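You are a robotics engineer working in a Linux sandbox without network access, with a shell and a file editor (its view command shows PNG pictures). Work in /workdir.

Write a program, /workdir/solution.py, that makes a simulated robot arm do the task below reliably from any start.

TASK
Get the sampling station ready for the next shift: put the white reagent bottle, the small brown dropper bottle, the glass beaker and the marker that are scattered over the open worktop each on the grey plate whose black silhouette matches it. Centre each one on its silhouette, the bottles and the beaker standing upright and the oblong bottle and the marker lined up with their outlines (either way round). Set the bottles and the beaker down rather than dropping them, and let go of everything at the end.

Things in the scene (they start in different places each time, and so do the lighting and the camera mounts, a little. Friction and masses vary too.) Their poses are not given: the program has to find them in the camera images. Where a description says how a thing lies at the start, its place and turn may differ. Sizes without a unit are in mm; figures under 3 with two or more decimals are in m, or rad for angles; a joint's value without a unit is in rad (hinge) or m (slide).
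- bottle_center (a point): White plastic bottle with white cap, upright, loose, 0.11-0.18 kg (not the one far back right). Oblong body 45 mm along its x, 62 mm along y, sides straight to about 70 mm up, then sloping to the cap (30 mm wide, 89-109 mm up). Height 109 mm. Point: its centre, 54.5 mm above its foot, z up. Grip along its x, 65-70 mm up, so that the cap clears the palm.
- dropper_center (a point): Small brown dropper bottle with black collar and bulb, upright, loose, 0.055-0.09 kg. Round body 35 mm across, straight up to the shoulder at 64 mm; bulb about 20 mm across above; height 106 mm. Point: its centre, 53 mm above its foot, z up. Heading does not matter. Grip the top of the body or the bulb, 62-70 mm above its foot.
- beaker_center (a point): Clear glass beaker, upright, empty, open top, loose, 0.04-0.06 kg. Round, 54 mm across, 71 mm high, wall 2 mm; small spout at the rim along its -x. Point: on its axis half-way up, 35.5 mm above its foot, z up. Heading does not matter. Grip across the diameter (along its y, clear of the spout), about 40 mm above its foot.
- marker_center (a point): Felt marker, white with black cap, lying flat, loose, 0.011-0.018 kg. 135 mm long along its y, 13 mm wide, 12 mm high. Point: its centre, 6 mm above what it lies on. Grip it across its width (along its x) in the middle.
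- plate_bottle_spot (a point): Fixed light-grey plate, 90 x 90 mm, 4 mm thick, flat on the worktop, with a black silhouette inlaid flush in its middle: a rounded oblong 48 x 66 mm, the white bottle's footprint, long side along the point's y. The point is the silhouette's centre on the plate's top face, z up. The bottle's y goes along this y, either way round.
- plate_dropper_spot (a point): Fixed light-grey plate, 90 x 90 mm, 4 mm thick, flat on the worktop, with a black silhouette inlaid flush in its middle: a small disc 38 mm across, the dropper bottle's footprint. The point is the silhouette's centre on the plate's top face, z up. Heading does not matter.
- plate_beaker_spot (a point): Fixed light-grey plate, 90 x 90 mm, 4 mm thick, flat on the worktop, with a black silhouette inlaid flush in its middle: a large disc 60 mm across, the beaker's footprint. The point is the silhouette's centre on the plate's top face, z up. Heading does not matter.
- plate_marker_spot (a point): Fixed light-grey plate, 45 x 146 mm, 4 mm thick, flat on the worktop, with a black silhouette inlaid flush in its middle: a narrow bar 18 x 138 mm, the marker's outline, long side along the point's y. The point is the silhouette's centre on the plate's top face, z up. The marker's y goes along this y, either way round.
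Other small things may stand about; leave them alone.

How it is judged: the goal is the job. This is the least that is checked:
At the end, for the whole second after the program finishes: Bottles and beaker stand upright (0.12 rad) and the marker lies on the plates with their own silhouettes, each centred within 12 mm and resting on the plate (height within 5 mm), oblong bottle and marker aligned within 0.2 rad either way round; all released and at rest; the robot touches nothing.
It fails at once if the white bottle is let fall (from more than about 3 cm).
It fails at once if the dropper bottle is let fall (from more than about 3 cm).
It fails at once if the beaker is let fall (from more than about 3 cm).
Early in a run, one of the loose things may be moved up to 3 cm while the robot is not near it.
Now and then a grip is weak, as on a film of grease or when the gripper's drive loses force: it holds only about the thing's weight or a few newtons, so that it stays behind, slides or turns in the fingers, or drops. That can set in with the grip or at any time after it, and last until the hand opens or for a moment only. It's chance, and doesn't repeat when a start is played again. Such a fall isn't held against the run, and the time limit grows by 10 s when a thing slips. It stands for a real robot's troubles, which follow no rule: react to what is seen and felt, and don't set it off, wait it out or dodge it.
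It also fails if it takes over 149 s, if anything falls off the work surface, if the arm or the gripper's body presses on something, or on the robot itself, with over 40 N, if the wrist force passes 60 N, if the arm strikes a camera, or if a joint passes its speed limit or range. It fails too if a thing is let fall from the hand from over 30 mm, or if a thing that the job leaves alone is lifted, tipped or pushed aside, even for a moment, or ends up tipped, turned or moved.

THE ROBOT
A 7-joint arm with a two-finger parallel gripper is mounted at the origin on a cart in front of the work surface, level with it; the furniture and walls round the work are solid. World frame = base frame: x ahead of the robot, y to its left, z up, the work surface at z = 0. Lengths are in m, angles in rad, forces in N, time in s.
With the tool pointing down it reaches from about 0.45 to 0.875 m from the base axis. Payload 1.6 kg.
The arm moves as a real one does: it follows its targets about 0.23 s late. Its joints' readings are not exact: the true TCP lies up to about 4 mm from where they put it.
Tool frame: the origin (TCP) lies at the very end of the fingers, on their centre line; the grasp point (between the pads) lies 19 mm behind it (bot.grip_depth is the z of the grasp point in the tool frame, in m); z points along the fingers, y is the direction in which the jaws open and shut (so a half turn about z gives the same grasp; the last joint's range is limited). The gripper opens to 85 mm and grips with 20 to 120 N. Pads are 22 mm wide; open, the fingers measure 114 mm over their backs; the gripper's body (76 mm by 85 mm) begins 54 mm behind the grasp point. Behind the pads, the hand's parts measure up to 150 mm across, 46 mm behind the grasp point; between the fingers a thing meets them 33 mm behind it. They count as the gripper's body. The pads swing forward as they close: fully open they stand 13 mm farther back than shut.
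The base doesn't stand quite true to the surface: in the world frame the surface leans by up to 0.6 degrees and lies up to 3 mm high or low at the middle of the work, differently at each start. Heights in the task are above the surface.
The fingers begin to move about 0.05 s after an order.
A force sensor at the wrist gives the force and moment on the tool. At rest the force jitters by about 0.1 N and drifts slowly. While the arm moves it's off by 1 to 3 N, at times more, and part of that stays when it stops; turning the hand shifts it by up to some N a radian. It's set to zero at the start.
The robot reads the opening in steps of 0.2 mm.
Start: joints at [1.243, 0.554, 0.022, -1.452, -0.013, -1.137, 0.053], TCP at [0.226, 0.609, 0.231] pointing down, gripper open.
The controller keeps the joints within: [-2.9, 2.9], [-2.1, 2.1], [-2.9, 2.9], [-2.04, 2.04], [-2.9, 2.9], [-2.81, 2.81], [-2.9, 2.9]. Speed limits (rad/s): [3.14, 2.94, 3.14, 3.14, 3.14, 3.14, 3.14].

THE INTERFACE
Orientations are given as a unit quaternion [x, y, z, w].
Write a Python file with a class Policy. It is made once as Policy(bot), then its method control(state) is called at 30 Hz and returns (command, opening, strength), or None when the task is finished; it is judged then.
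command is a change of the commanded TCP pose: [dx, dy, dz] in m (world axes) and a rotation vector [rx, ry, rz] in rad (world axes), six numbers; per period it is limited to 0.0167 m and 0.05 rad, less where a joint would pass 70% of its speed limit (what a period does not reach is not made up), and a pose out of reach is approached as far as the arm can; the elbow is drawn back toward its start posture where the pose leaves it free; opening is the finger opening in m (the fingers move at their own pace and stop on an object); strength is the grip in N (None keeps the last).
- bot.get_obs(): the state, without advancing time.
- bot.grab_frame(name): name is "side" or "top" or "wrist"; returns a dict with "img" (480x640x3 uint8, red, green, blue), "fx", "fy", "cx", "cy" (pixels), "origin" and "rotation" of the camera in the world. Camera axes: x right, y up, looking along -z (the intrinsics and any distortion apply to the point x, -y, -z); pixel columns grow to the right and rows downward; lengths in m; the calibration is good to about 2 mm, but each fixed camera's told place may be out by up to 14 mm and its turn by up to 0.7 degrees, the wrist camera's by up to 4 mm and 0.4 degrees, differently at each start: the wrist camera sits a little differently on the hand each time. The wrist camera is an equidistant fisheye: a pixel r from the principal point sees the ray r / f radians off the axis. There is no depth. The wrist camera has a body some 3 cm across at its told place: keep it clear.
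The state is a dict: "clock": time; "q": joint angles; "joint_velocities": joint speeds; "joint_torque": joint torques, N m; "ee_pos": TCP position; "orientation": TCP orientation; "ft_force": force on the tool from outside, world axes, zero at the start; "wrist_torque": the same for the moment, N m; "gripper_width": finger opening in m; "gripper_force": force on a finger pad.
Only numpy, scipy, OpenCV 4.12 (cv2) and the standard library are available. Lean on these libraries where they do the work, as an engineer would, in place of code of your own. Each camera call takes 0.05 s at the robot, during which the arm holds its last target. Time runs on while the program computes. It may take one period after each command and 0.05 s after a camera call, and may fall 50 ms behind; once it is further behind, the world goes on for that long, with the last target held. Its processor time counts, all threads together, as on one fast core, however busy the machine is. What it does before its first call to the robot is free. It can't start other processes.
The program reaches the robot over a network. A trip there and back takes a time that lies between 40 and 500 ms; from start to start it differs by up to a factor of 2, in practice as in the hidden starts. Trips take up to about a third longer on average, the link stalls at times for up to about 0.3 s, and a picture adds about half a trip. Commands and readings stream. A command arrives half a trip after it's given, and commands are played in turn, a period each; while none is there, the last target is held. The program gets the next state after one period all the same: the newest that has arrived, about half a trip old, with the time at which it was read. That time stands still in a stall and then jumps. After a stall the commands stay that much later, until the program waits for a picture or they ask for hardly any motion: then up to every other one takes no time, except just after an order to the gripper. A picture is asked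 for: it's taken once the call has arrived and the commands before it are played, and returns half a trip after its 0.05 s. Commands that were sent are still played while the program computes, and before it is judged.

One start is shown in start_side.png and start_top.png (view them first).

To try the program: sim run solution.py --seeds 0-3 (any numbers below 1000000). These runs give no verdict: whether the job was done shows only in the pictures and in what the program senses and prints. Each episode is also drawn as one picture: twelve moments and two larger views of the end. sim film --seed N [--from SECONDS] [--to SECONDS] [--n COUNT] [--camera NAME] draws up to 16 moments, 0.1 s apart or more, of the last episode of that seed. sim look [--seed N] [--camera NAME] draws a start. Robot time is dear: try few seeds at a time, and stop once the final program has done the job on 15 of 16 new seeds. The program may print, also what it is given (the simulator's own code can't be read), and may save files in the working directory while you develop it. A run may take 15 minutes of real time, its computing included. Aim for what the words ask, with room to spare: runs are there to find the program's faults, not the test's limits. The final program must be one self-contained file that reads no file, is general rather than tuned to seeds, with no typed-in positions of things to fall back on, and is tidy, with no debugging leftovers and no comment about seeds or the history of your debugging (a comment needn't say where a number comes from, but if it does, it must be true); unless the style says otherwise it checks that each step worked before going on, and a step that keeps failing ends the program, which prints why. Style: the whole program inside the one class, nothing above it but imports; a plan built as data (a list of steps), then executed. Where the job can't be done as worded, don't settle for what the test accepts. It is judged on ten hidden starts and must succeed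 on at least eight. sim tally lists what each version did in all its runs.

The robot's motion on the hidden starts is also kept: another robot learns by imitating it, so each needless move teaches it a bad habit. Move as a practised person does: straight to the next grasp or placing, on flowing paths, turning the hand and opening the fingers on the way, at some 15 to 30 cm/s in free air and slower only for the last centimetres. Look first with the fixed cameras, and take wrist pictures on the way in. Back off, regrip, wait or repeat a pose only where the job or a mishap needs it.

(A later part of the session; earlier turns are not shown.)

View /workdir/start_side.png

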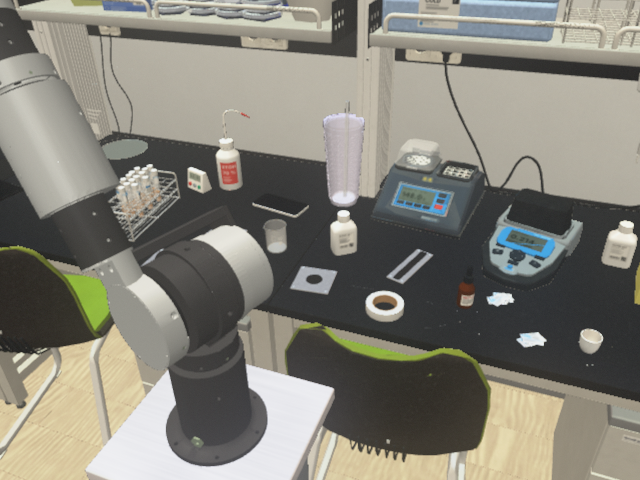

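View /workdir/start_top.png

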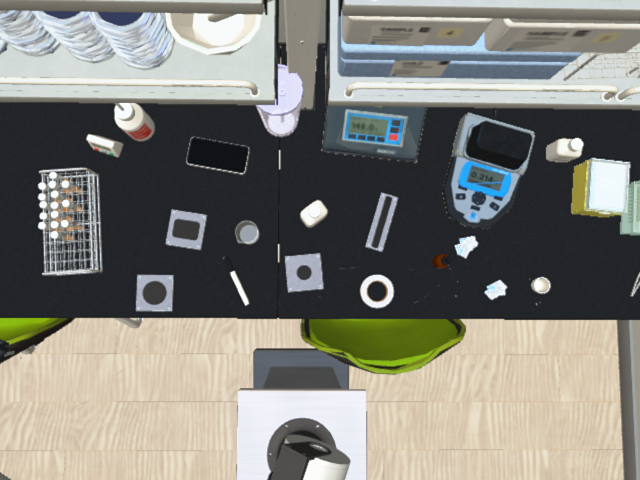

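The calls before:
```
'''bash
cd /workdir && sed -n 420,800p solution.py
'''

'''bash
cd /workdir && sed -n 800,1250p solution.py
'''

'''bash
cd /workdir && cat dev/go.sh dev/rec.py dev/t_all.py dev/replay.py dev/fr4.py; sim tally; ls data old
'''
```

```text

    def _lying(self, name):
        """The entry of THINGS[name]["lying"] that a toppled thing matches."""
        roll = np.arccos(abs(self.things[name].rot[2, 0]))
        return min(self.THINGS[name]["lying"], key=lambda way: abs(way[0] - roll))

    def _grip_width(self, name):
        return self._lying(name)[2] if self._is_toppled(self.things[name]) else self.THINGS[name]["width"]

    def _any_yaw(self):
        return self._future()[-1, 3] + np.arange(24) * np.pi / 12

    def _upright_grasps(self, name, at):
        """Hand poses that grip a standing thing: across its width, and clear of the spout."""
        heading = self._heading(at.rot)
        yaws = heading + np.array([0.5, -0.5]) * np.pi if self.THINGS[name]["oblong"] else self._any_yaw()
        if name == "beaker":
            yaws = yaws[np.abs(np.cos(yaws - heading)) > 0.75]
        return np.array([[*at.pos[:2], at.pos[2] + self.THINGS[name]["grip"], yaw, 0.0] for yaw in yaws])

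    def _toppled_grasps(self, name, at, tilt):
        """Hand poses that grip a lying thing, leaning over its top end by the given tilt."""
        heading = np.arctan2(at.rot[1, 2], at.rot[0, 2])
        point = at.pos + self.THINGS[name]["waist"] * at.rot[:, 2]
        point[2] += max(0.027 - self._lying(name)[1], 0.002)
        poses = np.array([[*point, heading, tilt], [*point, heading + np.pi, -tilt]])
        poses[:, :3] += self.GRIP_DEPTH * self._tool_axes(poses)[:, :, 2]
        return poses

    def _grasp_pose(self, name):
        """A toppled thing is gripped at a slant, so that a quarter turn of the hand stands it up.
        If there is no room for that, it is gripped from above, to be laid down a better way."""
        thing = self.things[name]
        if not self._is_toppled(thing):
            return self._best(self._upright_grasps(name, thing), name)
        slanted = self._toppled_grasps(name, thing, np.pi / 4)
        return self._best(np.vstack([slanted, self._toppled_grasps(name, thing, 0.0)]), name,
                          np.array([0, 0, 12, 12]))

    def _place_pose(self, name):
        """The hand pose at which the held thing rests on its silhouette."""
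        spot, up = self._spot(name), self.held.rot[:, 2]
        poses = np.zeros((24, 5))
        poses[:, 3] = self._any_yaw()
        if up[2] > -0.35:
            axes = self._tool_axes(poses)
            poses[:, :3] = spot.pos + [0, 0, self._lying(name)[1]] - axes @ (
                self.held.pos + self.models[name].middle * up)
            next_grasps = [self._toppled_grasps(name, self._placement(pose[:3] + rot @ self.held.pos,
                                                                      rot @ self.held.rot), np.pi / 4)
                           for pose, rot in zip(poses, axes)]
            return self._best(poses, name, np.array([3 * self._awkwardness(grasps, name).min()
                                                     for grasps in next_grasps]))
        poses[:, 4] = -np.arctan2(up[0], -up[2])
        askew = np.zeros(24)
        if self.THINGS[name]["oblong"]:
            held_heading = self._heading(self._tool_axes(poses[0]) @ self.held.rot)
            poses[:, 3] += self._heading(spot.rot) - held_heading
            askew[np.arange(24) % 12 > 0] = 12 if abs(poses[0, 4]) > 0.3 else np.inf
        poses[:, :3] = spot.pos - self._tool_axes(poses) @ self.held.pos
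        return self._best(poses, name, askew)

    def _best(self, poses, name, extra=0.0):
        """Of several hand poses, the one that is comfortable and needs the least turning."""
        bearing = np.arctan2(poses[:, 1], poses[:, 0])
        poses[:, 3] = bearing + self._wrap(poses[:, 3] - bearing)
        turning = np.abs(poses[:, 3] - self._future()[-1, 3])
        return poses[np.argmin(turning + self._awkwardness(poses, name) + extra)]

    def _awkwardness(self, poses, name):
        """A penalty for each hand pose that strains the arm or crowds the surroundings."""
        axes = self._tool_axes(poses)
        slanted = np.abs(poses[:, 4]) > 0.3
        wrist = poses[:, :3] - self.WRIST_LENGTH * axes[:, :, 2]
        outward = wrist[:, :2] / np.linalg.norm(wrist[:, :2], axis=1)[:, None]
        forearm = np.c_[0.7 * outward, np.full(len(poses), -0.7)]
        bend = np.cross(axes[:, :, 2], forearm)
        sine = np.linalg.norm(bend, axis=1)
        twist = np.arccos(np.clip(np.sum(bend * axes[:, :, 1], axis=1) / sine, -1, 1))
        cramped = (np.maximum(0.47 - np.linalg.norm(wrist - self.SHOULDER, axis=1), 0)
                   + np.maximum(np.abs(wrist[:, :2]) - self.WRIST_ROOM, 0).sum(axis=1)
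                   + 0.2 * np.maximum(0.5 - sine, 0))
        return (0.4 * twist + 100 * np.maximum(twist - np.where(slanted, 2.45, 1.9), 0)
                + 800 * slanted * cramped + 5 * self._crowding(poses, name, self.things))

    def _spheres(self, name, pose):
        bulk = np.array(self.THINGS[name]["bulk"])
        return np.c_[pose.pos + bulk[:, :3] @ pose.rot.T, bulk[:, 3]]

    def _crowding(self, poses, name, scene):
        """For each hand pose, a penalty that grows as the open hand nears the other things."""
        spheres = np.vstack([self._spheres(other, pose) for other, pose in scene.items() if other != name])
        local = (spheres[:, :3] - poses[:, None, :3]) @ self._tool_axes(poses)
        gaps = [np.linalg.norm(local - np.clip(local, low, high), axis=2) - spheres[:, 3]
                for low, high in self.HAND]
        return (np.maximum(0.02 - np.min(gaps, axis=(0, 2)), 0) / 0.01) ** 2

    # ---------------------------------------------------------------- motion

    @staticmethod
    def _tool_axes(pose):
        angles = np.stack([pose[..., 3], pose[..., 4], np.full_like(pose[..., 3], np.pi)], axis=-1)
        return Rotation.from_euler("ZYX", angles).as_matrix()

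    @staticmethod
    def _wrap(angle):
        return (angle + np.pi) % (2 * np.pi) - np.pi

    @staticmethod
    def _heading(rot):
        return np.arctan2(rot[1, 0], rot[0, 0])

    def _stroke(self, change, ramp=0.4):
        """Increments that make up a change of pose, with a bell-edged speed profile."""
        change = np.asarray(change, float)
        cruise = max(np.linalg.norm(change[:2]) / (self.CARRY_SPEED if self.held else self.TRAVEL_SPEED),
                     abs(change[2]) / self.LIFT_SPEED,
                     np.hypot(change[3], 2 * change[4]) / self.TURN_SPEED)
        speed = np.convolve(np.ones(int(cruise * self.RATE) + 1),
                            np.hanning(int(ramp * self.RATE) + 2)[1:-1])
        return np.outer(speed / speed.sum(), change)

    def _with(self, stroke, delay=0):
        """The queue as it would be with a stroke added after a delay."""
        queue = np.zeros((max(len(self.queue), delay + len(stroke)), 5))
        queue[:len(self.queue)] = self.queue
        queue[delay:delay + len(stroke)] += stroke
        return queue

    def _future(self, queue=None):
        queue = self.queue if queue is None else queue
        return self.pose + np.vstack([np.zeros(5), np.cumsum(queue, axis=0)])

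    def _brake(self):
        self.queue = np.outer([0.7, 0.4, 0.15], self.recent[-1] - self.recent[-2])
        self.bound_for = None

    def _drain(self):
        while len(self.queue):
            yield

    @staticmethod
    def _wait(periods):
        for _ in range(periods):
            yield

    def _floor(self, path, name):
        """The lowest safe TCP height at each pose of a path."""
        hang, reach = 0.0, 0.060
        if self.held:
            hang = self.held.hang
            reach = 0.075 if name == "marker" or self._is_toppled(self.things[name]) else 0.045
            if np.abs(path[:, 4]).max() > 0.3:
                hang, reach = 0.06 + abs(self.held.slid), 0.15
        floor = np.full(len(path), hang + self.CARRY_GAP)
        for other, pose in self.things.items():
            if self.held and other == name:
                continue
            for x, y, z, radius in self._spheres(other, pose):
                gap = np.hypot(path[:, 0] - x, path[:, 1] - y) - radius - (0.04 if pose.from_top else 0.018)
                floor = np.where(gap < reach, np.maximum(floor, z + radius + hang + 0.025), floor)
                floor = np.where(gap < 0.075, np.maximum(floor, z + radius - 0.015), floor)
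        return floor

    def _add_when_clear(self, stroke, name, end):
        """Starts a stroke as early as the way allows. Close to the pose end, which the hand
        is leaving or entering, the floor drops away as a narrow funnel."""
        for delay in range(len(self.queue) + 1):
            path = self._future(self._with(stroke, delay))
            away = np.linalg.norm((path - end) * [1, 1, 0, 0.05, 0.08], axis=1)
            floor = np.minimum(self._floor(path, name) - 0.012, end[2] - 0.002 + 0.025 * (away / 0.004) ** 2)
            if np.all((path[:, 2] > floor) | (away < 0.001)):
                break
        self.queue = self._with(stroke, delay)

    def _travel(self, goal, name):
        """Rises as far as needed and swings over to the goal, staying at cruising height."""
        start = self._future()[-1]
        stroke = self._stroke((goal - start) * [1, 1, 0, 1, 1], ramp=0.6)
        share = np.r_[0, np.cumsum(np.linalg.norm(stroke, axis=1) + 1e-12)]
        share /= share[-1]
        middle = (start[:2] + goal[:2]) / 2
        radius = min((np.linalg.norm(start[:2]) + np.linalg.norm(goal[:2])) / 2, self.EASY_REACH)
        bow = middle * max(radius / np.linalg.norm(middle) - 1, 0)
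        stroke[:, :2] += np.outer(np.diff(4 * share * (1 - share)), bow)
        height = max(self._floor(start + np.cumsum(stroke, axis=0), name).max(), goal[2])
        if height < start[2] - 0.001:
            stroke[:, 2] = np.diff(share) * (height - start[2])
        elif height > start[2] + 0.001:
            self.queue = self._with(self._stroke([0, 0, height - start[2], 0, 0]))
        if np.abs(stroke.sum(axis=0)).max() > 0.001:
            self._add_when_clear(stroke, name, self.pose)

    def _descend(self, goal, name):
        """Bends the move under way toward the goal and sinks to it."""
        change = goal - self._future()[-1]
        self.queue = self._with(self._stroke(change * [1, 1, 0, 1, 1]))
        self._add_when_clear(self._stroke(change * [0, 0, 1, 0, 0], ramp=0.5), name, goal)

    def _until_in_view(self, name, lead):
        """Waits until at most lead periods of the move are left and the fingers hide nothing."""
        spheres = self._spheres(name, self.things[name])
        points = np.vstack([centre + self._ring(size, size, size, 0.0)
                            for centre, size in zip(spheres[:, :3], spheres[:, 3] + 0.015)])
        for _ in range(len(self.queue) + 6):
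            if len(self.queue) <= lead:
                pose = self.recent[0]
                axes = self._tool_axes(pose)
                view = SimpleNamespace(**vars(self.mount.lens), origin=pose[:3] + axes @ self.mount.pos,
                                       axes=axes @ self.mount.axes, gap=self.state["gripper_width"])
                if self._visible(view, self._project(view, points)).mean() > 0.92:
                    return
            yield

    # --------------------------------------------------------------- cameras

    def _picture(self, camera):
        frame = self.bot.grab_frame(camera)
        self.state, self.period_start = self.bot.get_obs(), time.process_time()
        return self._view(frame, camera == "wrist")

    def _view(self, frame, wrist):
        """A picture with its camera, corrected for what is known of the camera's error."""
        image = frame["img"]
        view = SimpleNamespace(
            wrist=wrist, focal=np.array([frame["fx"], frame["fy"]]),
            centre=np.array([frame["cx"], frame["cy"]]), origin=np.array(frame["origin"]),
            axes=Rotation.from_quat(frame["rotation"]).as_matrix() * [1, -1, -1],
            gap=self.state["gripper_width"], hidden=[], image=image,
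            grey=cv2.GaussianBlur(cv2.cvtColor(image, cv2.COLOR_RGB2GRAY).astype(np.float32),
                                  (0, 0), 0.8 if wrist else 0.4),
            brown=cv2.blur(cv2.subtract(image[..., 0], image[..., 1]).astype(np.float32), (3, 3)))
        if wrist and self.mount:
            view.tool_axes = view.axes @ self.mount.axes.T
            view.origin += view.tool_axes @ self.mount.error
            view.tool_pos = view.origin - view.tool_axes @ self.mount.pos
        if not wrist:
            view.origin += np.r_[self._warp_terms(view.origin[:2]) @ self.warp, view.origin[2] * self.warp[3]]
            view.axes = self._about_z(self.warp[2]) @ view.axes
        self._mask_plate_edges(view)
        return view

    def _mask_plate_edges(self, view):
        """Marks where the plates' outer edges lie, so that they are not taken for a thing's."""
        view.off_plate_edges = np.ones(view.grey.shape, np.float32)
        for name, plate in self.plates.items():
            if plate.sightings or not view.wrist:
                spot = self._spot(name)
                corners = self.models[f"{name} plate"].parts[0][0][4::8]
                border = np.linspace(corners, np.roll(corners, -1, axis=0), 5, axis=1).reshape(-1, 3)
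                pixels = self._project(view, spot.pos + border @ spot.rot.T).round().astype(np.int32)
                cv2.polylines(view.off_plate_edges, [pixels], True, 0, 7 if view.wrist else 2)

    def _calibrate_wrist_camera(self):
        """Finds where the wrist camera really sits from two bright facets on the open fingers."""
        view = self._picture("wrist")
        tool = Rotation.from_quat(self.state["orientation"]).as_matrix()
        facets = self.state["ee_pos"] + (np.array(self.FINGER_FACET) * [[1, -1, 1], [1, 1, 1]]) @ tool.T
        seen = []
        for u, v in self._project(view, facets).astype(int):
            window = view.image[v - 26:v + 27, u - 28:u + 29].min(axis=2)
            for level in (170, 190, 205, 220, 235, 150):
                _, _, stats, centres = cv2.connectedComponentsWithStats((window > level).astype(np.uint8))
                fitting = [centre for (left, top, width, height, area), centre in zip(stats, centres)
                           if left > 0 and top > 0 and 55 < area < 150 and width < 22 and height < 16]
                if len(fitting) == 1:
                    seen.append(fitting[0] + [u - 28, v - 26])
                    break
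        error = np.zeros(3)
        if len(seen) == 2:
            error = least_squares(lambda e: (self._project(view, facets - tool @ e) - seen).ravel(),
                                  error, x_scale=0.001).x
        self.mount = SimpleNamespace(
            pos=tool.T @ (view.origin - self.state["ee_pos"]) + error, axes=tool.T @ view.axes,
            error=error, lens=SimpleNamespace(wrist=True, focal=view.focal, centre=view.centre))

    @staticmethod
    def _project(view, points):
        local = (points - view.origin) @ view.axes
        if view.wrist:
            off_axis = np.hypot(local[:, 0], local[:, 1]) + 1e-12
            scale = np.arctan2(off_axis, local[:, 2]) / off_axis
        else:
            scale = 1 / local[:, 2]
        return view.centre + view.focal * local[:, :2] * scale[:, None]

    @staticmethod
    def _unproject(view, pixel, z):
        """The world xy at which a pixel's ray passes the height z."""
        offset = (pixel - view.centre) / view.focal
        angle = np.linalg.norm(offset) + 1e-12
        ray = view.axes @ np.r_[offset, angle / np.tan(angle) if view.wrist else 1.0]
        return (view.origin + ray * (z - view.origin[2]) / ray[2])[:2]

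    @staticmethod
    def _visible(view, pixels):
        """Which pixels lie in the picture and, for the wrist camera, clear of the gripper."""
        u, v = pixels.T
        visible = (u > 4) & (u < 635) & (v > 4) & (v < 475)
        if view.wrist:
            between = (np.abs(u - view.centre[0]) < 1150 * view.gap) & (v < 345 + 600 * view.gap)
            visible &= (v < 285 + 150 * view.gap) | between
        return visible

    # ------------------------------------------------------- plates and worktop

    def _surface(self, xy):
        return self.lean @ np.r_[1, xy - np.mean(self.WORKTOP, axis=1)]

    def _ground(self, xy):
        """The height of the plate or the worktop at a place."""
        for name in self.plates:
            spot = self._spot(name)
            corners = self.models[f"{name} plate"].parts[0][0]
            if np.all(np.abs((xy - spot.pos[:2]) @ spot.rot[:2, :2]) < corners.max(axis=0)[:2]):
                return spot.pos[2]
        return self._surface(xy)

    def _warp_terms(self, xy):
        x, y = xy - np.mean(self.WORKTOP, axis=1)
        return np.array([[1, 0, -y, x], [0, 1, x, y]])

    def _spot(self, name):
        """The best estimate of a silhouette's pose."""
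        plate = self.plates[name]
        xy, yaw = plate.top.pos[:2], self._heading(plate.top.rot)
        if plate.sightings:
            sightings = np.array(plate.sightings)
            x, y, _, yaw = np.average(sightings[:, :4], axis=0, weights=sightings[:, 4] ** -2)
            xy = np.array([x, y])
        else:
            xy, yaw = xy + self._warp_terms(xy) @ self.warp, yaw + self.warp[2]
        return self._placement(np.r_[xy, self._surface(xy) + self.PLATE_HEIGHT], self._about_z(yaw))

    def _sight_plates(self, view, carried=None):
        """Measures the plates in a wrist picture; updates the worktop and the top camera's error."""
        for name, thing in self.things.items():
            if name == carried:
                thing = self._held_pose(view)
            if np.linalg.norm(thing.pos[:2] - view.origin[:2]) < 0.35:
                corners = np.vstack([part for part, _ in self.models[name].parts])
                pixels = self._project(view, thing.pos + corners @ thing.rot.T)
                view.hidden.append(cv2.convexHull(pixels.astype(np.float32))[:, 0])
        for name, plate in self.plates.items():
            spot, model = self._spot(name), self.models[f"{name} plate"]
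            if np.linalg.norm(spot.pos[:2] - view.origin[:2]) > view.origin[2]:
                continue
            known = any(other.sightings for other in self.plates.values())
            found = self._slide(view, model, spot, 0.018 if known else 0.036)
            if found.score > 0.6:
                freedom = [0.01, 0.01, 0.006 * (found.shown > 0.6), 0, 0, 0.05]
                found = self._refine(view, model, found, freedom, reaches=(7, 4, 3))
                if found.score > 0.8 and found.shown > 0.3:
                    error = 0.015 * np.sum((found.pos - view.origin) ** 2) / found.shown ** 2
                    yaw = self._heading(spot.rot)
                    yaw += self._wrap(self._heading(found.rot) - yaw)
                    plate.sightings.append([*found.pos, yaw, error])
                    self._update_frame()
            yield from self._breathe()
        view.hidden = []
        self._mask_plate_edges(view)

    def _update_frame(self):
        """Least-squares fits, each with a prior, of the worktop's plane and the top camera's error."""
        lean = [np.c_[np.diag(1 / np.array([0.005, 0.006, 0.006])), np.zeros(3)]]
        warp = [np.c_[np.diag(1 / np.array([0.02, 0.02, 0.007, 0.007])), np.zeros(4)]]
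        lean += [np.r_[0, offset, rise] / 0.001 for offset, rise in self.touches]
        for name, plate in self.plates.items():
            for x, y, z, _, error in plate.sightings:
                offset = np.array([x, y]) - np.mean(self.WORKTOP, axis=1)
                lean.append(np.r_[1, offset, z - self.PLATE_HEIGHT] / error)
            if plate.sightings:
                top, error = plate.top.pos[:2], min(sighting[4] for sighting in plate.sightings)
                warp.append(np.c_[self._warp_terms(top), self._spot(name).pos[:2] - top] / min(error, 0.004))
        before = self.warp
        self.lean, self.warp = (np.linalg.lstsq(rows[:, :-1], rows[:, -1], rcond=None)[0]
                                for rows in (np.vstack(lean), np.vstack(warp)))
        for thing in self.things.values():
            if thing.from_top:
                thing.pos[:2] += self._warp_terms(thing.pos[:2]) @ (self.warp - before)
```

```text

    # ---------------------------------------------------------------- shapes

    @staticmethod
    def _placement(pos, rot, score=0.0, shown=0.0):
        return SimpleNamespace(pos=np.array(pos, float), rot=rot, score=score, shown=shown, from_top=False)

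    @staticmethod
    def _about_z(yaw):
        return Rotation.from_euler("z", yaw).as_matrix()

    @staticmethod
    def _square(pos, half):
        """An area: its low and its high corner."""
        return pos[:2] + half * np.array([[-1, -1], [1, 1]])

    @staticmethod
    def _ring(half_x, half_y, corner, *heights):
        """Points round a rounded rectangle (a circle if all three sizes agree) at each height."""
        angle = (np.arange(32) + 0.5) * np.pi / 16
        unit = np.c_[np.cos(angle), np.sin(angle)]
        flat = np.sign(unit) * [half_x - corner, half_y - corner] + corner * unit
        return np.vstack([np.c_[flat, np.full(32, z)] for z in heights])

    def _build_models(self):
        """Each model is a list of convex parts: brighter (1) or darker (-1) than their
        surroundings, or just in the way (0). Parts of an opaque model hide each other's outlines.
        turn: the yaw after which it looks the same again; blob: how candidates are picked out;
        middle: height of its blob's centre; rims: (radius, height, sign) of circular edges inside
        the outline, which show from close by on the side that faces the camera."""
        def box(half_x, half_y, corner, *heights):
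            return self._ring(*np.array([half_x, half_y, corner, *heights]) / 1000)

        def disc(radius, *heights):
            return box(radius, radius, radius, *heights)

        def rod(*stations):
            return np.vstack([disc(radius, y)[::2, [0, 2, 1]] + [0, 0, 0.006] for radius, y in stations])

        def model(parts, opaque, turn, blob, middle, rims=()):
            return SimpleNamespace(parts=parts, opaque=opaque, turn=turn, blob=blob, middle=middle, rims=rims)

        square = (box(45, 45, 0.5, 0), 1)
        bottle = (np.vstack([box(21.8, 30.6, 12.3, 3.5, 69), disc(13, 86)]), 1)
        dropper = (np.vstack([disc(17.3, 2, 50), disc(10, 62)]), 1)
        return {
            "bottle plate": model([square, (box(24, 33, 10, 0), -1)], False, np.pi, "hole", 0),
            "dropper plate": model([square, (disc(19, 0), -1)], False, np.pi / 2, "hole", 0),
            "beaker plate": model([square, (disc(30, 0), -1)], False, np.pi / 2, "hole", 0),
            "marker plate": model([(box(22.5, 73, 0.5, 0), 1), (box(9, 69, 6, 0), -1)],
                                  False, np.pi, "hole", 0),
            "bottle": model([bottle, (disc(14, 89, 109), 1)], True, np.pi, "white", 0.048,
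                            ((0.014, 0.106, 1), (0.015, 0.089, -1))),
            "dropper": model([dropper, (np.vstack([disc(11, 64, 78), disc(6, 106)]), 0)],
                             True, 0, "brown", 0.036, ((0.0105, 0.0645, -1),)),
            "beaker": model([(disc(24, 3), 1), (disc(27.7, 70), 1),
                             (np.vstack([disc(25, 3), disc(27.7, 70)]), 1)], False, 0, "glass", 0.035),
            "marker": model([(rod((4.5, -67.5), (6, -45), (6, 22)), 1), (rod((6.5, 24), (6, 67.5)), 0)],
                            False, np.pi, "thin", 0.006),
        }

    @staticmethod
    def _inside(polygon, points, margin=0.0):
        """Which points lie in a convex polygon (as cv2.convexHull orders it), grown by margin."""
        edges = np.roll(polygon, -1, axis=0) - polygon
        normals = np.c_[edges[:, 1], -edges[:, 0]] / (np.linalg.norm(edges, axis=1)[:, None] + 1e-12)
        return (points @ normals.T - np.sum(polygon * normals, axis=1) < margin).all(axis=1)

    def _outline(self, view, model, pose, count=48):
        """The model's outline in a picture: world points, pixels, normals from bright to dark,
        and the share of the outline that is not hidden."""
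        hulls = []
        for part, sign in model.parts:
            corners = pose.pos + part @ pose.rot.T
            local = (corners - view.origin) @ view.axes
            flat = (local[:, :2] / np.maximum(local[:, 2:], 1e-3)).astype(np.float32)
            order = cv2.convexHull(flat, returnPoints=False)[:, 0]
            hulls.append((corners[np.r_[order, order[0]]], sign))
        drawn = [self._project(view, hull) for hull, _ in hulls]
        points, pixels, normals = [], [], []
        for (hull, sign), line in zip(hulls, drawn):
            if not sign:
                continue
            length = np.r_[0, np.cumsum(np.linalg.norm(np.diff(line, axis=0), axis=1) + 1e-9)]
            along = (np.arange(count) + 0.5) / count * length[-1]
            edge = np.searchsorted(length, along) - 1
            step = hull[edge + 1] - hull[edge]
            point = hull[edge] + step * ((along - length[edge]) / np.diff(length)[edge])[:, None]
            pixel = self._project(view, point)
            tangent = self._project(view, point + 0.01 * step) - pixel
            normal = sign * tangent[:, ::-1] * [1, -1] / (np.linalg.norm(tangent, axis=1)[:, None] + 1e-12)
            keep = np.ones(count, bool)
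            for other in drawn if model.opaque else ():
                if other is not line:
                    keep &= ~self._inside(other[:-1], pixel, 1.0)
            points.append(point[keep])
            pixels.append(pixel[keep])
            normals.append(normal[keep])
        for radius, height, sign in model.rims if view.wrist and not self._is_toppled(pose) else ():
            outward = self._ring(1, 1, 1, 0) @ pose.rot.T
            point = pose.pos + height * pose.rot[:, 2] + radius * outward
            sight = view.origin - point
            keep = np.sum(sight * outward, axis=1) > 0.07 * np.linalg.norm(sight, axis=1)
            pixel = self._project(view, point)
            normal = sign * (self._project(view, point + 0.001 * outward) - pixel)
            points.append(point[keep])
            pixels.append(pixel[keep])
            normals.append((normal / np.linalg.norm(normal, axis=1)[:, None])[keep])
        points, pixels, normals = np.vstack(points), np.vstack(pixels), np.vstack(normals)
        shown = self._visible(view, pixels)
        for polygon in view.hidden:
            shown &= ~self._inside(polygon, pixels, 4.0)
        return points[shown], pixels[shown], normals[shown], shown.mean() if len(shown) else 0.0

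    # --------------------------------------------------------------- fitting

    @staticmethod
    def _sample(image, pixels):
        return cv2.remap(image, pixels.astype(np.float32), None, cv2.INTER_LINEAR,
                         borderMode=cv2.BORDER_REPLICATE)

    def _contrast(self, view, model, pixels, across):
        """How strongly the picture shows the model's edge at each pixel, looking across it."""
        bright, dark = self._sample(view.grey, pixels - across), self._sample(view.grey, pixels + across)
        step = bright - dark
        if model.blob == "hole":
            return step
        if model.blob == "white":       # a shaded side can be darker than a plate behind it
            step = np.where(np.minimum(bright, dark) > 130, np.abs(step), step)
        if model.blob == "brown":
            step = 50 * np.tanh(np.abs(step) / 70) + 2 * (self._sample(view.brown, pixels - across)
                                                          - self._sample(view.brown, pixels + across))
        return step * self._sample(view.off_plate_edges, pixels)

    def _scale(self, view, pos):
        """Pixels per metre at a place."""
        return view.focal[0] / np.linalg.norm(pos - view.origin)

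    def _slide(self, view, model, pose, reach):
        """Slides the model's outline over the picture to where it has the most contrast."""
        _, pixels, normals, shown = self._outline(view, model, pose, 28)
        if shown < 0.3:
            return self._placement(pose.pos, pose.rot)
        centre = pose.pos + model.middle * pose.rot[:, 2]
        step = 3.0 if view.wrist else 1.2
        count = np.ceil(reach * self._scale(view, centre) / step)
        shifts = step * np.mgrid[-count:count + 1, -count:count + 1].reshape(2, -1).T
        contrast = self._contrast(view, model, shifts[:, None] + pixels, step * normals)
        scores = np.clip((contrast - 8) / 28, 0, 1).mean(axis=1)
        best = np.argmax(scores)
        xy = self._unproject(view, self._project(view, centre[None])[0] + shifts[best], centre[2])
        return self._placement(pose.pos + np.r_[xy - centre[:2], 0], pose.rot, scores[best], shown)

    def _blur_shift(self, view, points, pixels, normals):
        """How far each edge appears moved outward per 10 ms of motion blur. The exposure ends at
        the camera's told pose, so bright things are drawn out toward where they were before."""
        early, late = self.recent[0], self.recent[2]
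        moved = early[:3] + (points - late[:3]) @ self._tool_axes(late) @ self._tool_axes(early).T
        flow = np.sum((self._project(view, moved) - pixels) * normals, axis=1) * 0.01 * self.RATE / 2
        return np.abs(flow) - 1.25 * flow

    def _refine(self, view, model, pose, freedom, axes=np.eye(3), reaches=(6, 3), blurred=True):
        """Fits the outline to the picture's edges. freedom: how far the pose may be off, along and
        about the given axes. The score is the share of the shown outline that lies on an edge."""
        pose, blur = self._placement(pose.pos, pose.rot), 0.0
        freedom = np.array(freedom)
        basis = np.kron(np.eye(2), axes)[:, freedom > 0] * freedom[freedom > 0]
        for reach in reaches:
            reach = reach if view.wrist else (reach + 1) // 2
            points, pixels, normals, pose.shown = self._outline(view, model, pose)
            if len(points) < 12:
                pose.score = 0.0
                break
            shift = self._blur_shift(view, points, pixels, normals) * (blurred and view.wrist)
            miss, edge = self._edges(view, model, pixels + blur * shift[:, None] * normals, normals, reach)
            centre = pose.pos + model.middle * pose.rot[:, 2]
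            motion = basis[:3].T[:, None] + np.cross(basis[3:].T[:, None], points - centre)
            moved = self._project(view, (points + 0.01 * motion).reshape(-1, 3)).reshape(len(motion), -1, 2)
            slope = np.c_[100 * np.sum((moved - pixels) * normals, axis=2).T, shift]
            rows = np.vstack([slope[edge], np.eye(slope.shape[1])])
            wanted = np.r_[miss[edge], np.zeros(slope.shape[1])]
            fit = least_squares(lambda x: rows @ x - wanted, np.zeros(slope.shape[1]), lambda x: rows.copy(),
                                loss="cauchy", f_scale=reach / 4, max_nfev=8).x
            change, blur = basis @ fit[:-1], np.clip(blur + fit[-1], 0, 1.6)
            turn = Rotation.from_rotvec(change[3:]).as_matrix()
            pose.pos, pose.rot = centre + change[:3] + turn @ (pose.pos - centre), turn @ pose.rot
            pose.score = np.mean(edge & (np.abs(miss - slope @ fit) < (1.7 if view.wrist else 0.8)))
        return pose

    def _edges(self, view, model, pixels, normals, reach):
        """Along each normal, the distance to the best edge within reach, and whether there is one."""
        offsets = np.arange(-reach - 1, reach + 2)
        drop = self._contrast(view, model, pixels[:, None] + offsets[:, None] * normals[:, None],
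                              normals[:, None])
        peak = np.argmax(drop[:, 1:-1] * np.exp(-0.5 * (offsets[1:-1] / reach) ** 2), axis=1) + 1
        left, top, right = (drop[np.arange(len(peak)), peak + i] for i in (-1, 0, 1))
        fraction = 0.5 * (right - left) / np.maximum(2 * top - left - right, 1e-3)
        return offsets[peak] + np.clip(fraction, -1, 1), top > 12

    def _blobs(self, view, model, area):
        """World xy of the blobs within an area that could be the model."""
        grid = itertools.product(*np.linspace(*area, 3).T, (0, 2 * model.middle))
        pixels = self._project(view, np.array(list(grid)))
        low = np.clip(pixels.min(axis=0) - 30, 0, [600, 440]).astype(int)
        high = np.clip(pixels.max(axis=0) + 30, low + 40, [640, 480]).astype(int)
        shrink = 2 if view.wrist else 1
        window = np.s_[low[1]:high[1]:shrink, low[0]:high[0]:shrink]
        scale = self._scale(view, np.r_[area.mean(axis=0), model.middle]) / shrink
        grey = view.grey[window]
        bench = np.percentile(grey, 30)

        def above(level):
            return (grey > bench + level * (250 - bench)).astype(np.uint8)

        def opened(mask, size):
            kernel = cv2.getStructuringElement(cv2.MORPH_ELLIPSE, (int(size * scale) | 1,) * 2)
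            return cv2.morphologyEx(mask, cv2.MORPH_OPEN, kernel)

        if model.blob == "hole":
            masks, sizes = [1 - above(level) for level in (0.2, 0.35, 0.5)], (700, 3600)
        elif model.blob in ("white", "glass"):
            masks, sizes = [opened(above(level), 0.036) for level in (0.12, 0.4, 0.8)], (1000, 9000)
        elif model.blob == "thin":
            white = [above(level) for level in (0.55, 0.85, 0.96)]
            masks, sizes = [mask - opened(mask, 0.022) for mask in white], (500, 2200)
        else:
            masks, sizes = [cv2.dilate((view.brown[window] > 18).astype(np.uint8), None)], (150, 4000)
        blobs = []
        for mask in masks:
            _, _, stats, centres = cv2.connectedComponentsWithStats(mask, connectivity=4)
            for size, centre in zip(stats[1:, 4] * (1000 / scale) ** 2, centres[1:]):
                if sizes[0] < size < sizes[1]:
                    xy = self._unproject(view, low + shrink * centre, model.middle)
                    if all(np.linalg.norm(xy - other) > 0.008 for other in blobs):
                        blobs.append(xy)
        return blobs

    def _find(self, view, name, area, taken, toppled=False, over_plates=False):
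        """The best fit of a model within an area, or None. toppled: it may be lying as well;
        over_plates: it may overlap a plate, where it makes no blob of its own."""
        model = self.models[name]
        stances = [(np.eye(3), self.PLATE_HEIGHT if model.blob == "hole" else 0.0, model.turn)]
        if toppled:
            stances += [(Rotation.from_euler("YZ", [np.pi / 2, roll]).as_matrix(), height, 2 * np.pi)
                        for roll, height, _ in self.THINGS[name]["lying"]]
        rounds = [(self._blobs(view, model, area), 0.016 if toppled else 0.010)]
        if over_plates:
            rounds.append(([self._spot(plate).pos[:2] + offset for plate in self.plates
                            for offset in itertools.product((-0.04, 0, 0.04), repeat=2)], 0.022))
        best = self._placement(np.zeros(3), np.eye(3))
        for places, reach in rounds:
            places = [xy for xy in places if np.all((area[0] < xy) & (xy < area[1]))
                      and all(np.linalg.norm(xy - other) > 0.04 for other in taken)]
            for stance in stances:
                guesses = []
                for xy in places:
                    guesses.append(self._spin(view, model, xy, stance, reach))
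                    yield from self._breathe()
                for guess in sorted(guesses, key=lambda pose: -pose.score)[:3]:
                    if guess.score > 0.3:
                        fit = self._settle(view, model, guess, 0.01, 0.2, (7, 4, 3))
                        fit.score *= min(1.0, 0.3 + fit.shown)
                        best = max(best, fit, key=lambda pose: pose.score)
                        yield from self._breathe()
            if best.score > 0.8:
                break
        return self._orient(view, name, best) if best.score > 0.5 else None

    def _settle(self, view, model, pose, shift, turn, reaches=(6, 3)):
        """Fits a thing that rests at a known height. From close by that height is let float
        during the fit, because a small error in it already changes the thing's apparent size."""
        turn = turn if model.turn or self._is_toppled(pose) else 0
        if model.blob == "thin":
            pose = self._match_barrel_ends(view, pose)
        fit = self._refine(view, model, pose, [shift, shift, 0.001 * view.wrist, 0, 0, turn], reaches=reaches)
        fit.pos[2] = pose.pos[2]
        return fit

    def _match_barrel_ends(self, view, pose):
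        """Shifts the marker lengthwise until the white stretch of the picture is its barrel."""
        shifts = np.arange(-0.03, 0.0305, 0.001)
        stations = np.r_[np.linspace(-0.0755, -0.0685, 8), np.linspace(0.023, 0.030, 8),
                         np.linspace(-0.0665, -0.0595, 8), np.linspace(0.014, 0.021, 8)]
        along = (shifts[:, None] + stations).ravel()
        pixels = self._project(view, pose.pos + [0, 0, 0.009] + along[:, None] * pose.rot[:, 1])
        grey = np.ma.masked_array(self._sample(view.grey, pixels[None])[0], ~self._visible(view, pixels))
        beyond, within = grey.reshape(len(shifts), 2, 2, 8).mean(axis=3).transpose(1, 0, 2)
        contrast = (within - beyond).filled(0).sum(axis=1) - 500 * np.abs(shifts)
        return self._placement(pose.pos + shifts[np.argmax(contrast)] * pose.rot[:, 1], pose.rot)

    def _spin(self, view, model, xy, stance, reach):
        """The best rough fit near a place, over all headings of one stance."""
        tipped, height, turn = stance
        level, tries = self._ground(xy) + height, []
        for yaw in np.arange(max(round(turn * 12 / np.pi), 1)) * np.pi / 12:
            rot = self._about_z(yaw) @ tipped
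            offset = rot @ [0, -0.022 if model.blob == "thin" else 0, model.middle]
            tries.append(self._slide(view, model, self._placement(np.r_[xy - offset[:2], level], rot), reach))
        return max(tries, key=lambda pose: pose.score)

    def _find_again(self, view, name):
        """Finds a thing near its last known place."""
        thing, same = self.things[name], None
        if not thing.from_top:
            same = yield from self._confirm(view, name)
        if same is None or same.score < 0.7:
            found = yield from self._find(view, name, self._square(self._middle(name), 0.07), self._taken(name),
                                          toppled=self._is_toppled(thing), over_plates=not thing.from_top)
            if same is None or (found and found.score > same.score + 0.15):
                return found
        return self._orient(view, name, same)

    def _confirm(self, view, name, reach=0.010):
        """Fits a thing that should lie much as it is known to; None if it does not."""
        model, thing = self.models[name], self.things[name]
        level = thing.pos[2] if self._is_toppled(thing) else self._ground(thing.pos[:2])
        known = self._placement(np.r_[thing.pos[:2], level], thing.rot)
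        best = self._settle(view, model, known, 0.003, 0.015, (5, 3))
        yield from self._breathe()
        if best.score < 0.7:
            fit = self._settle(view, model, self._slide(view, model, known, reach), 0.005, 0.1)
            best = fit if fit.score > best.score + 0.1 else best
        return best if best.score > 0.42 else None

    def _held_pose(self, view):
        return self._placement(view.tool_pos + view.tool_axes @ self.held.pos, view.tool_axes @ self.held.rot)

    def _fit_held(self, view, name, pose, reaches=(4, 3)):
        """Fits a thing that is between the fingers, where its cap or collar shows up close."""
        jaws, up = view.tool_axes[:, 1], pose.rot[:, 2]
        return self._refine(view, self.models[name], pose, [0.0007, 0.002, 0.003, 0, 0, 0],
                            np.c_[np.cross(jaws, up), jaws, up], reaches, blurred=False)

    def _measure_held(self, view, name):
        """Checks whether a bottle or the beaker has slid down in the fingers, and notes how far."""
        known = self._held_pose(view)
        if name == "marker" or self._is_toppled(known):
            return
        model, up = self.models[name], known.rot[:, 2]
        known.pos += view.tool_axes @ self.held.bias
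        guesses = [self._placement(known.pos - slide * up, known.rot) for slide in np.arange(0, 0.066, 0.003)]
        guesses.sort(key=lambda guess: -self._slide(view, model, guess, 0).score)
        yield from self._breathe()
        unchanged, *moved = (self._fit_held(view, name, guess) for guess in [known] + guesses[:2])
        best = max(moved, key=lambda pose: pose.score)
        best = best if best.score > unchanged.score + 0.1 else unchanged
        slide = (known.pos - best.pos) @ up
        if best.score > 0.55 * self.held.score and slide > 0.004:
            self.held.pos -= slide * self.held.rot[:, 2]
            self.held.hang += slide
            self.held.slid += slide
            print(f"{self.state['clock']:.1f} s: the {name} has slid {slide * 1000:.0f} mm in the fingers")
        yield from self._breathe()

    def _orient(self, view, name, pose):
        """Settles what the outline leaves open: which end is which, or where the spout is."""
        if name == "marker":
            return self._find_dark_end(view, name, pose, 1, -0.0228, (0.030, 0.062), 0.012)
        if name == "dropper" and self._is_toppled(pose):
            return self._find_dark_end(view, name, pose, 2, 0.030, (0.066, 0.098), 0.017)
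        if name == "beaker" and self._is_toppled(pose):
            turned = self._placement(pose.pos + 0.073 * pose.rot[:, 2], self._about_z(np.pi) @ pose.rot)
            return max(pose, self._settle(view, self.models[name], turned, 0.01, 0.1), key=lambda fit: fit.score)
        if name == "beaker":
            pose.rot = self._find_spout(view, pose)
        return pose

    def _find_dark_end(self, view, name, pose, axis, centre, span, flank):
        """The bright part, centred at centre on the given axis, fits either way round.
        The black part spans the given range beyond it and is darker than what flanks it."""
        model = self.models[name]
        turned = self._placement(pose.pos + 2 * centre * pose.rot[:, axis], self._about_z(np.pi) @ pose.rot)

        def darkness(guess):
            along = guess.rot[:, axis]
            points = [guess.pos + a * along + b * np.cross(along, [0, 0, 1]) + [0, 0, 0.006 * (axis == 1)]
                      for b in (-flank, -0.003, 0.003, flank) for a in np.linspace(*span, 12)]
            values = self._sample(view.grey, self._project(view, np.array(points)).reshape(4, -1, 2))
            return np.median(np.minimum(values[0], values[3]) - values[1:3].mean(axis=0))

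        if darkness(turned) > darkness(pose):
            return self._settle(view, model, turned, 0.01, 0.1)
        return pose

    def _find_spout(self, view, pose):
        """The beaker's heading, from where its rim leaves the circle."""
        angles = np.arange(72) * np.pi / 36
        spread = np.arange(-3, 4)
        bulge = 0.006 * (1 - np.abs(spread) / 4.5)

        def contrast(radii):
            around = angles[:, None] + spread * np.pi / 36
            sides = []
            for radius in (radii - 0.0012, radii + 0.0018):
                points = np.stack([radius * np.cos(around), radius * np.sin(around), 0.070 + 0 * around], -1)
                pixels = self._project(view, pose.pos + points.reshape(-1, 3)).reshape(72, -1, 2)
                sides.append(self._sample(view.grey, pixels))
            return np.clip(sides[0] - sides[1], -25, 25).mean(axis=1)

        return self._about_z(angles[np.argmax(contrast(0.027 + bulge) - contrast(0.027 + 0 * bulge))] + np.pi)
```

```text
cd /workdir; cat solution.py dev/rec.py $2 > dev/wrapped.py; sim run dev/wrapped.py --seeds $1


import pickle, time
class Rec:
    def __init__(s,bot,own): s.b=bot;s.o=own
    def get_obs(s): return s.b.get_obs()
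    def grab_frame(s,n):
        import copy
        f=s.b.grab_frame(n);o=s.o
        o.frames.append(dict(f,cam=n,st=s.b.get_obs(),step=o.step,i=len(o.log),mem=copy.deepcopy({k:getattr(o,k) for k in('things','plates','held','lean','warp','mount','pose','touches')})));return f
Base=Policy
class Policy(Base):
    def __init__(s,bot):
        s.frames=[];s.log=[];s.step=None
        for a in 'approach grasp carry set_down release verify recover put_back inspect'.split():
            if hasattr(s,'_'+a): s.wrap(a)
        super().__init__(Rec(bot,s))
    def wrap(s,a):
        f=getattr(s,'_'+a)
        def g(name):
            s.step=(a,name);res=yield from f(name)
            if a in('grasp','set_down','verify'):
                t=s.things[name];sp=s._spot(name)
                print('   %.1f %s %s'%(s.state['clock'],a,name),{'grasp':'w %.1f F %.0f score %.2f r %.3f'%(s.state['gripper_width']*1e3,s.state['gripper_force'],t.score,np.hypot(*t.pos[:2])),'set_down':'dz %.1f sightings %d r %.3f'%(1e3*((s.state['ee_pos']+s._tool_axes(s.pose)@s.held.pos)[2]-sp.pos[2]) if s.held else 0,len(s.plates[name].sightings),np.hypot(*sp.pos[:2])),'verify':'off %s score %.2f'%((1e3*(t.pos-sp.pos)).round(1),t.score)}[a])
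            if res is not None: print('   ->',res)
            return res
        setattr(s,'_'+a,g)
    def control(s,st):
        t=time.process_time();r=super().control(st)
        s.log.append(dict(st,pose=s.pose,open=s.opening,step=s.step,cpu=time.process_time()-t))
        if r is None or len(s.log)%900==0:
            s.name=getattr(s,'name','data/run_%d.pkl'%int(time.time()*1000));pickle.dump((s.log,s.frames),open(s.name,'wb'))
            if r is None: print(s.name,'mount',(s.mount.error*1e3).round(1),'lean',s.lean.round(4))
        return r
from replay import *
import io,contextlib,collections
S=collections.defaultdict(list);ims=[]
for fn in sorted(glob.glob('old/run*')+glob.glob('data/run*')):
    L,F=read(fn)
    for f,g in zip(F,F[1:]+F[-1:]):
        if not f['step'] or f['cam']!='wrist': continue
        a,n=f['step'];p,v=load(f);tag='%s %.1f'%(fn[-10:-4],f['st']['clock'])
        if '678422' in fn and f['st']['clock']>26 or '215103' in fn and f['st']['clock']>23: continue
        if a=='approach':
            run(p._sight_plates(v));r=run(p._find_again(v,n));ref=g['mem']['things'][n]
            S[a,n].append('%.2f'%r.score+('' if np.linalg.norm(r.pos-ref.pos)<.004 else '!%s %.0f'%(tag,1e3*np.linalg.norm(r.pos-ref.pos))) if r else 'NONE '+tag)
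        if a=='verify':
            run(p._sight_plates(v));r=run(p._confirm(v,n));sp=p._spot(n)
            S[a,n].append('%.2f/%.0f'%(r.score,1e3*np.linalg.norm(r.pos-sp.pos))+('/%.2f'%abs(np.sin(p._heading(r.rot)-p._heading(sp.rot))) if n=='bottle' else '') if r else 'NONE '+tag)
            if n=='bottle' and r:
                c=p._project(v,r.pos[None]+[0,0,.04])[0].astype(int);ims.append(cv2.resize(draw(p,v,[(n,r)],2,(c[0]-110,c[1]-110,c[0]+110,c[1]+110)),(380,380),interpolation=cv2.INTER_AREA))
            q=run(p._find(v,n,p._square(sp.pos,.07),p._taken(n),True,True))
            S['blind',n].append('%.2f/%.0f%s'%(q.score,1e3*np.linalg.norm(q.pos-sp.pos),'T'*int(p._is_toppled(q))) if q else 'NONE')
            S['blindtime',n].append('%.1f'%run.ts.sum())
        if a=='recover' and not p.held:
            r=run(p._find(v,n,np.clip(p._square(p._middle(n),.2),*np.transpose(p.WORKTOP)),p._taken(n),True,True));S[a,n].append('%.2f/%.0f'%(r.score,1e3*np.linalg.norm(r.pos-g['mem']['things'][n].pos)) if r else 'NONE')
for k in sorted(S): print(k,*S[k])
cv2.imwrite('dev/a.png',tile(ims[:15],5))
from common import *
import copy
def read(fn):
    L,F=pickle.load(open(fn,'rb'))
    for f in F:
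        if f['i']>6: f['recent']=[l['pose'] for l in L[f['i']-6:f['i']]]
    return L,F
def load(f):
    p=Policy(Bot(f['st'],{f['cam']:f}))
    for k,v in copy.deepcopy(f['mem']).items(): setattr(p,k,v)
    if p.held and not hasattr(p.held,'slid'): p.held.slid=0;p.held.hang=0;p.held.pos[2]+=.0015
    if p.held and not hasattr(p.held,'bias'): p.held.bias=np.zeros(3);p.held.score=.8
    if 'recent' in f: p.recent=f['recent']
    return p,p._picture(f['cam'])
if __name__=='__main__':
  ims=[]
  for fn in sys.argv[1:]:
    L,F=pickle.load(open(fn,'rb'))
    for f in F:
        if not f['step']: continue
        a,n=f['step'];p,v=load(f);tag='%s %.1f %s %s'%(fn[-10:-4],f['st']['clock'],a,n)
        if a=='carry' and n!='marker':
            k=p._held_pose(v);j,u=v.tool_axes[:,1],k.rot[:,2];ax=np.c_[np.cross(j,u),j,u]
            r=p._refine(v,p.models[n],k,[.001,.001,.002,0,.01,0],ax,(4,3));run(p._measure_held(v,n));print(tag,'%.2f'%r.score,((r.pos-k.pos)@ax*1e3).round(1),run.ts.sum().round(3))
            ims.append(draw(p,v,[(n,r)],2,(200,130,440,370)))
        if a=='verify' and f['cam']=='wrist':
            run(p._sight_plates(v));r=run(p._confirm(v,n));sp=p._spot(n);print(tag,r and ('%.2f'%r.score,((r.pos-sp.pos)*1e3).round(1),round(float(np.sin(p._heading(r.rot)-p._heading(sp.rot))),2)))
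            ims.append(draw(p,v,[(n,r)],2,(200,130,440,370)))
  cv2.imwrite('dev/a.png',cv2.resize(tile(ims[:20],5),None,fx=.8,fy=.8,interpolation=cv2.INTER_AREA))
from replay import *
ims=[]
for spec in sys.argv[1:]:
  fn,a0,b0=spec.split(':');L,F=read(glob.glob('*/run*'+fn+'.pkl')[0])
  for f,g in zip(F,F[1:]+F[-1:]):
    if not f['step'] or not float(a0)<=f['st']['clock']<=float(b0): continue
    a,n=f['step'];p,v=load(f);ps=p._held_pose(v) if p.held else g['mem']['things'][n]
    q,_=load(g)
    im=cv2.resize(draw(p,v,[(n,ps)]+[(k+' plate',q._spot(k)) for k in p.plates if np.linalg.norm(q._spot(k).pos[:2]-v.origin[:2])<.3],2),(640,480),interpolation=cv2.INTER_AREA);cv2.putText(im,'%.1f %s'%(f['st']['clock'],f['step']),(5,20),0,.6,(0,255,0),2);ims.append(im)
    print(fn,f['st']['clock'],a,n,ps.pos,q._spot(n).pos,q.warp,q.lean)
cv2.imwrite('dev/a.png',tile(ims[:12],3))
version 1, dev/probe.py: 2 runs, on seeds 0-1; peak wrist force 0 N, highest fall 0 mm, largest shift of a thing to be left alone 0 mm
version 2, dev/explore.py: 1 runs, on seeds 1; peak wrist force 35 N, highest fall 0 mm, largest shift of a thing to be left alone 0 mm
version 3, dev/wrapped.py: 3 runs, on seeds 0-2; peak wrist force 19 N, highest fall 0 mm, largest shift of a thing to be left alone 0 mm
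version 4, dev/wrapped.py: 6 runs, on seeds 3-8; peak wrist force 31 N, highest fall 1 mm, largest shift of a thing to be left alone 0 mm
version 5, dev/wrapped.py: 2 runs, on seeds 9-10; peak wrist force 19 N, highest fall 5 mm, largest shift of a thing to be left alone 0 mm
version 6, dev/wrapped.py: 6 runs, on seeds 11-16; peak wrist force 38 N, highest fall 0 mm, largest shift of a thing to be left alone 0 mm
version 7, dev/wrapped.py: 6 runs, on seeds 15-20; peak wrist force 26 N, highest fall 0 mm, largest shift of a thing to be left alone 0 mm
The program as it stands hasn't run.
data:
cal.npy
explore.pkl
probe_1799220201405.pkl
probe_1799220202888.pkl
run_1799222745935.pkl
run_1799222748574.pkl
run_1799222758567.pkl
run_1799222766779.pkl
run_1799222820546.pkl
run_1799222824167.pkl

old:
run_1799221201138.pkl
run_1799221212767.pkl
run_1799221215103.pkl
run_1799221669837.pkl
run_1799221678249.pkl
run_1799221678422.pkl
run_1799221685053.pkl
run_1799221721515.pkl
run_1799221734447.pkl
run_1799221956983.pkl
run_1799221970805.pkl
run_1799222260923.pkl
run_1799222261923.pkl
run_1799222264636.pkl
run_1799222278804.pkl
run_1799222323362.pkl
run_1799222327269.pkl
```

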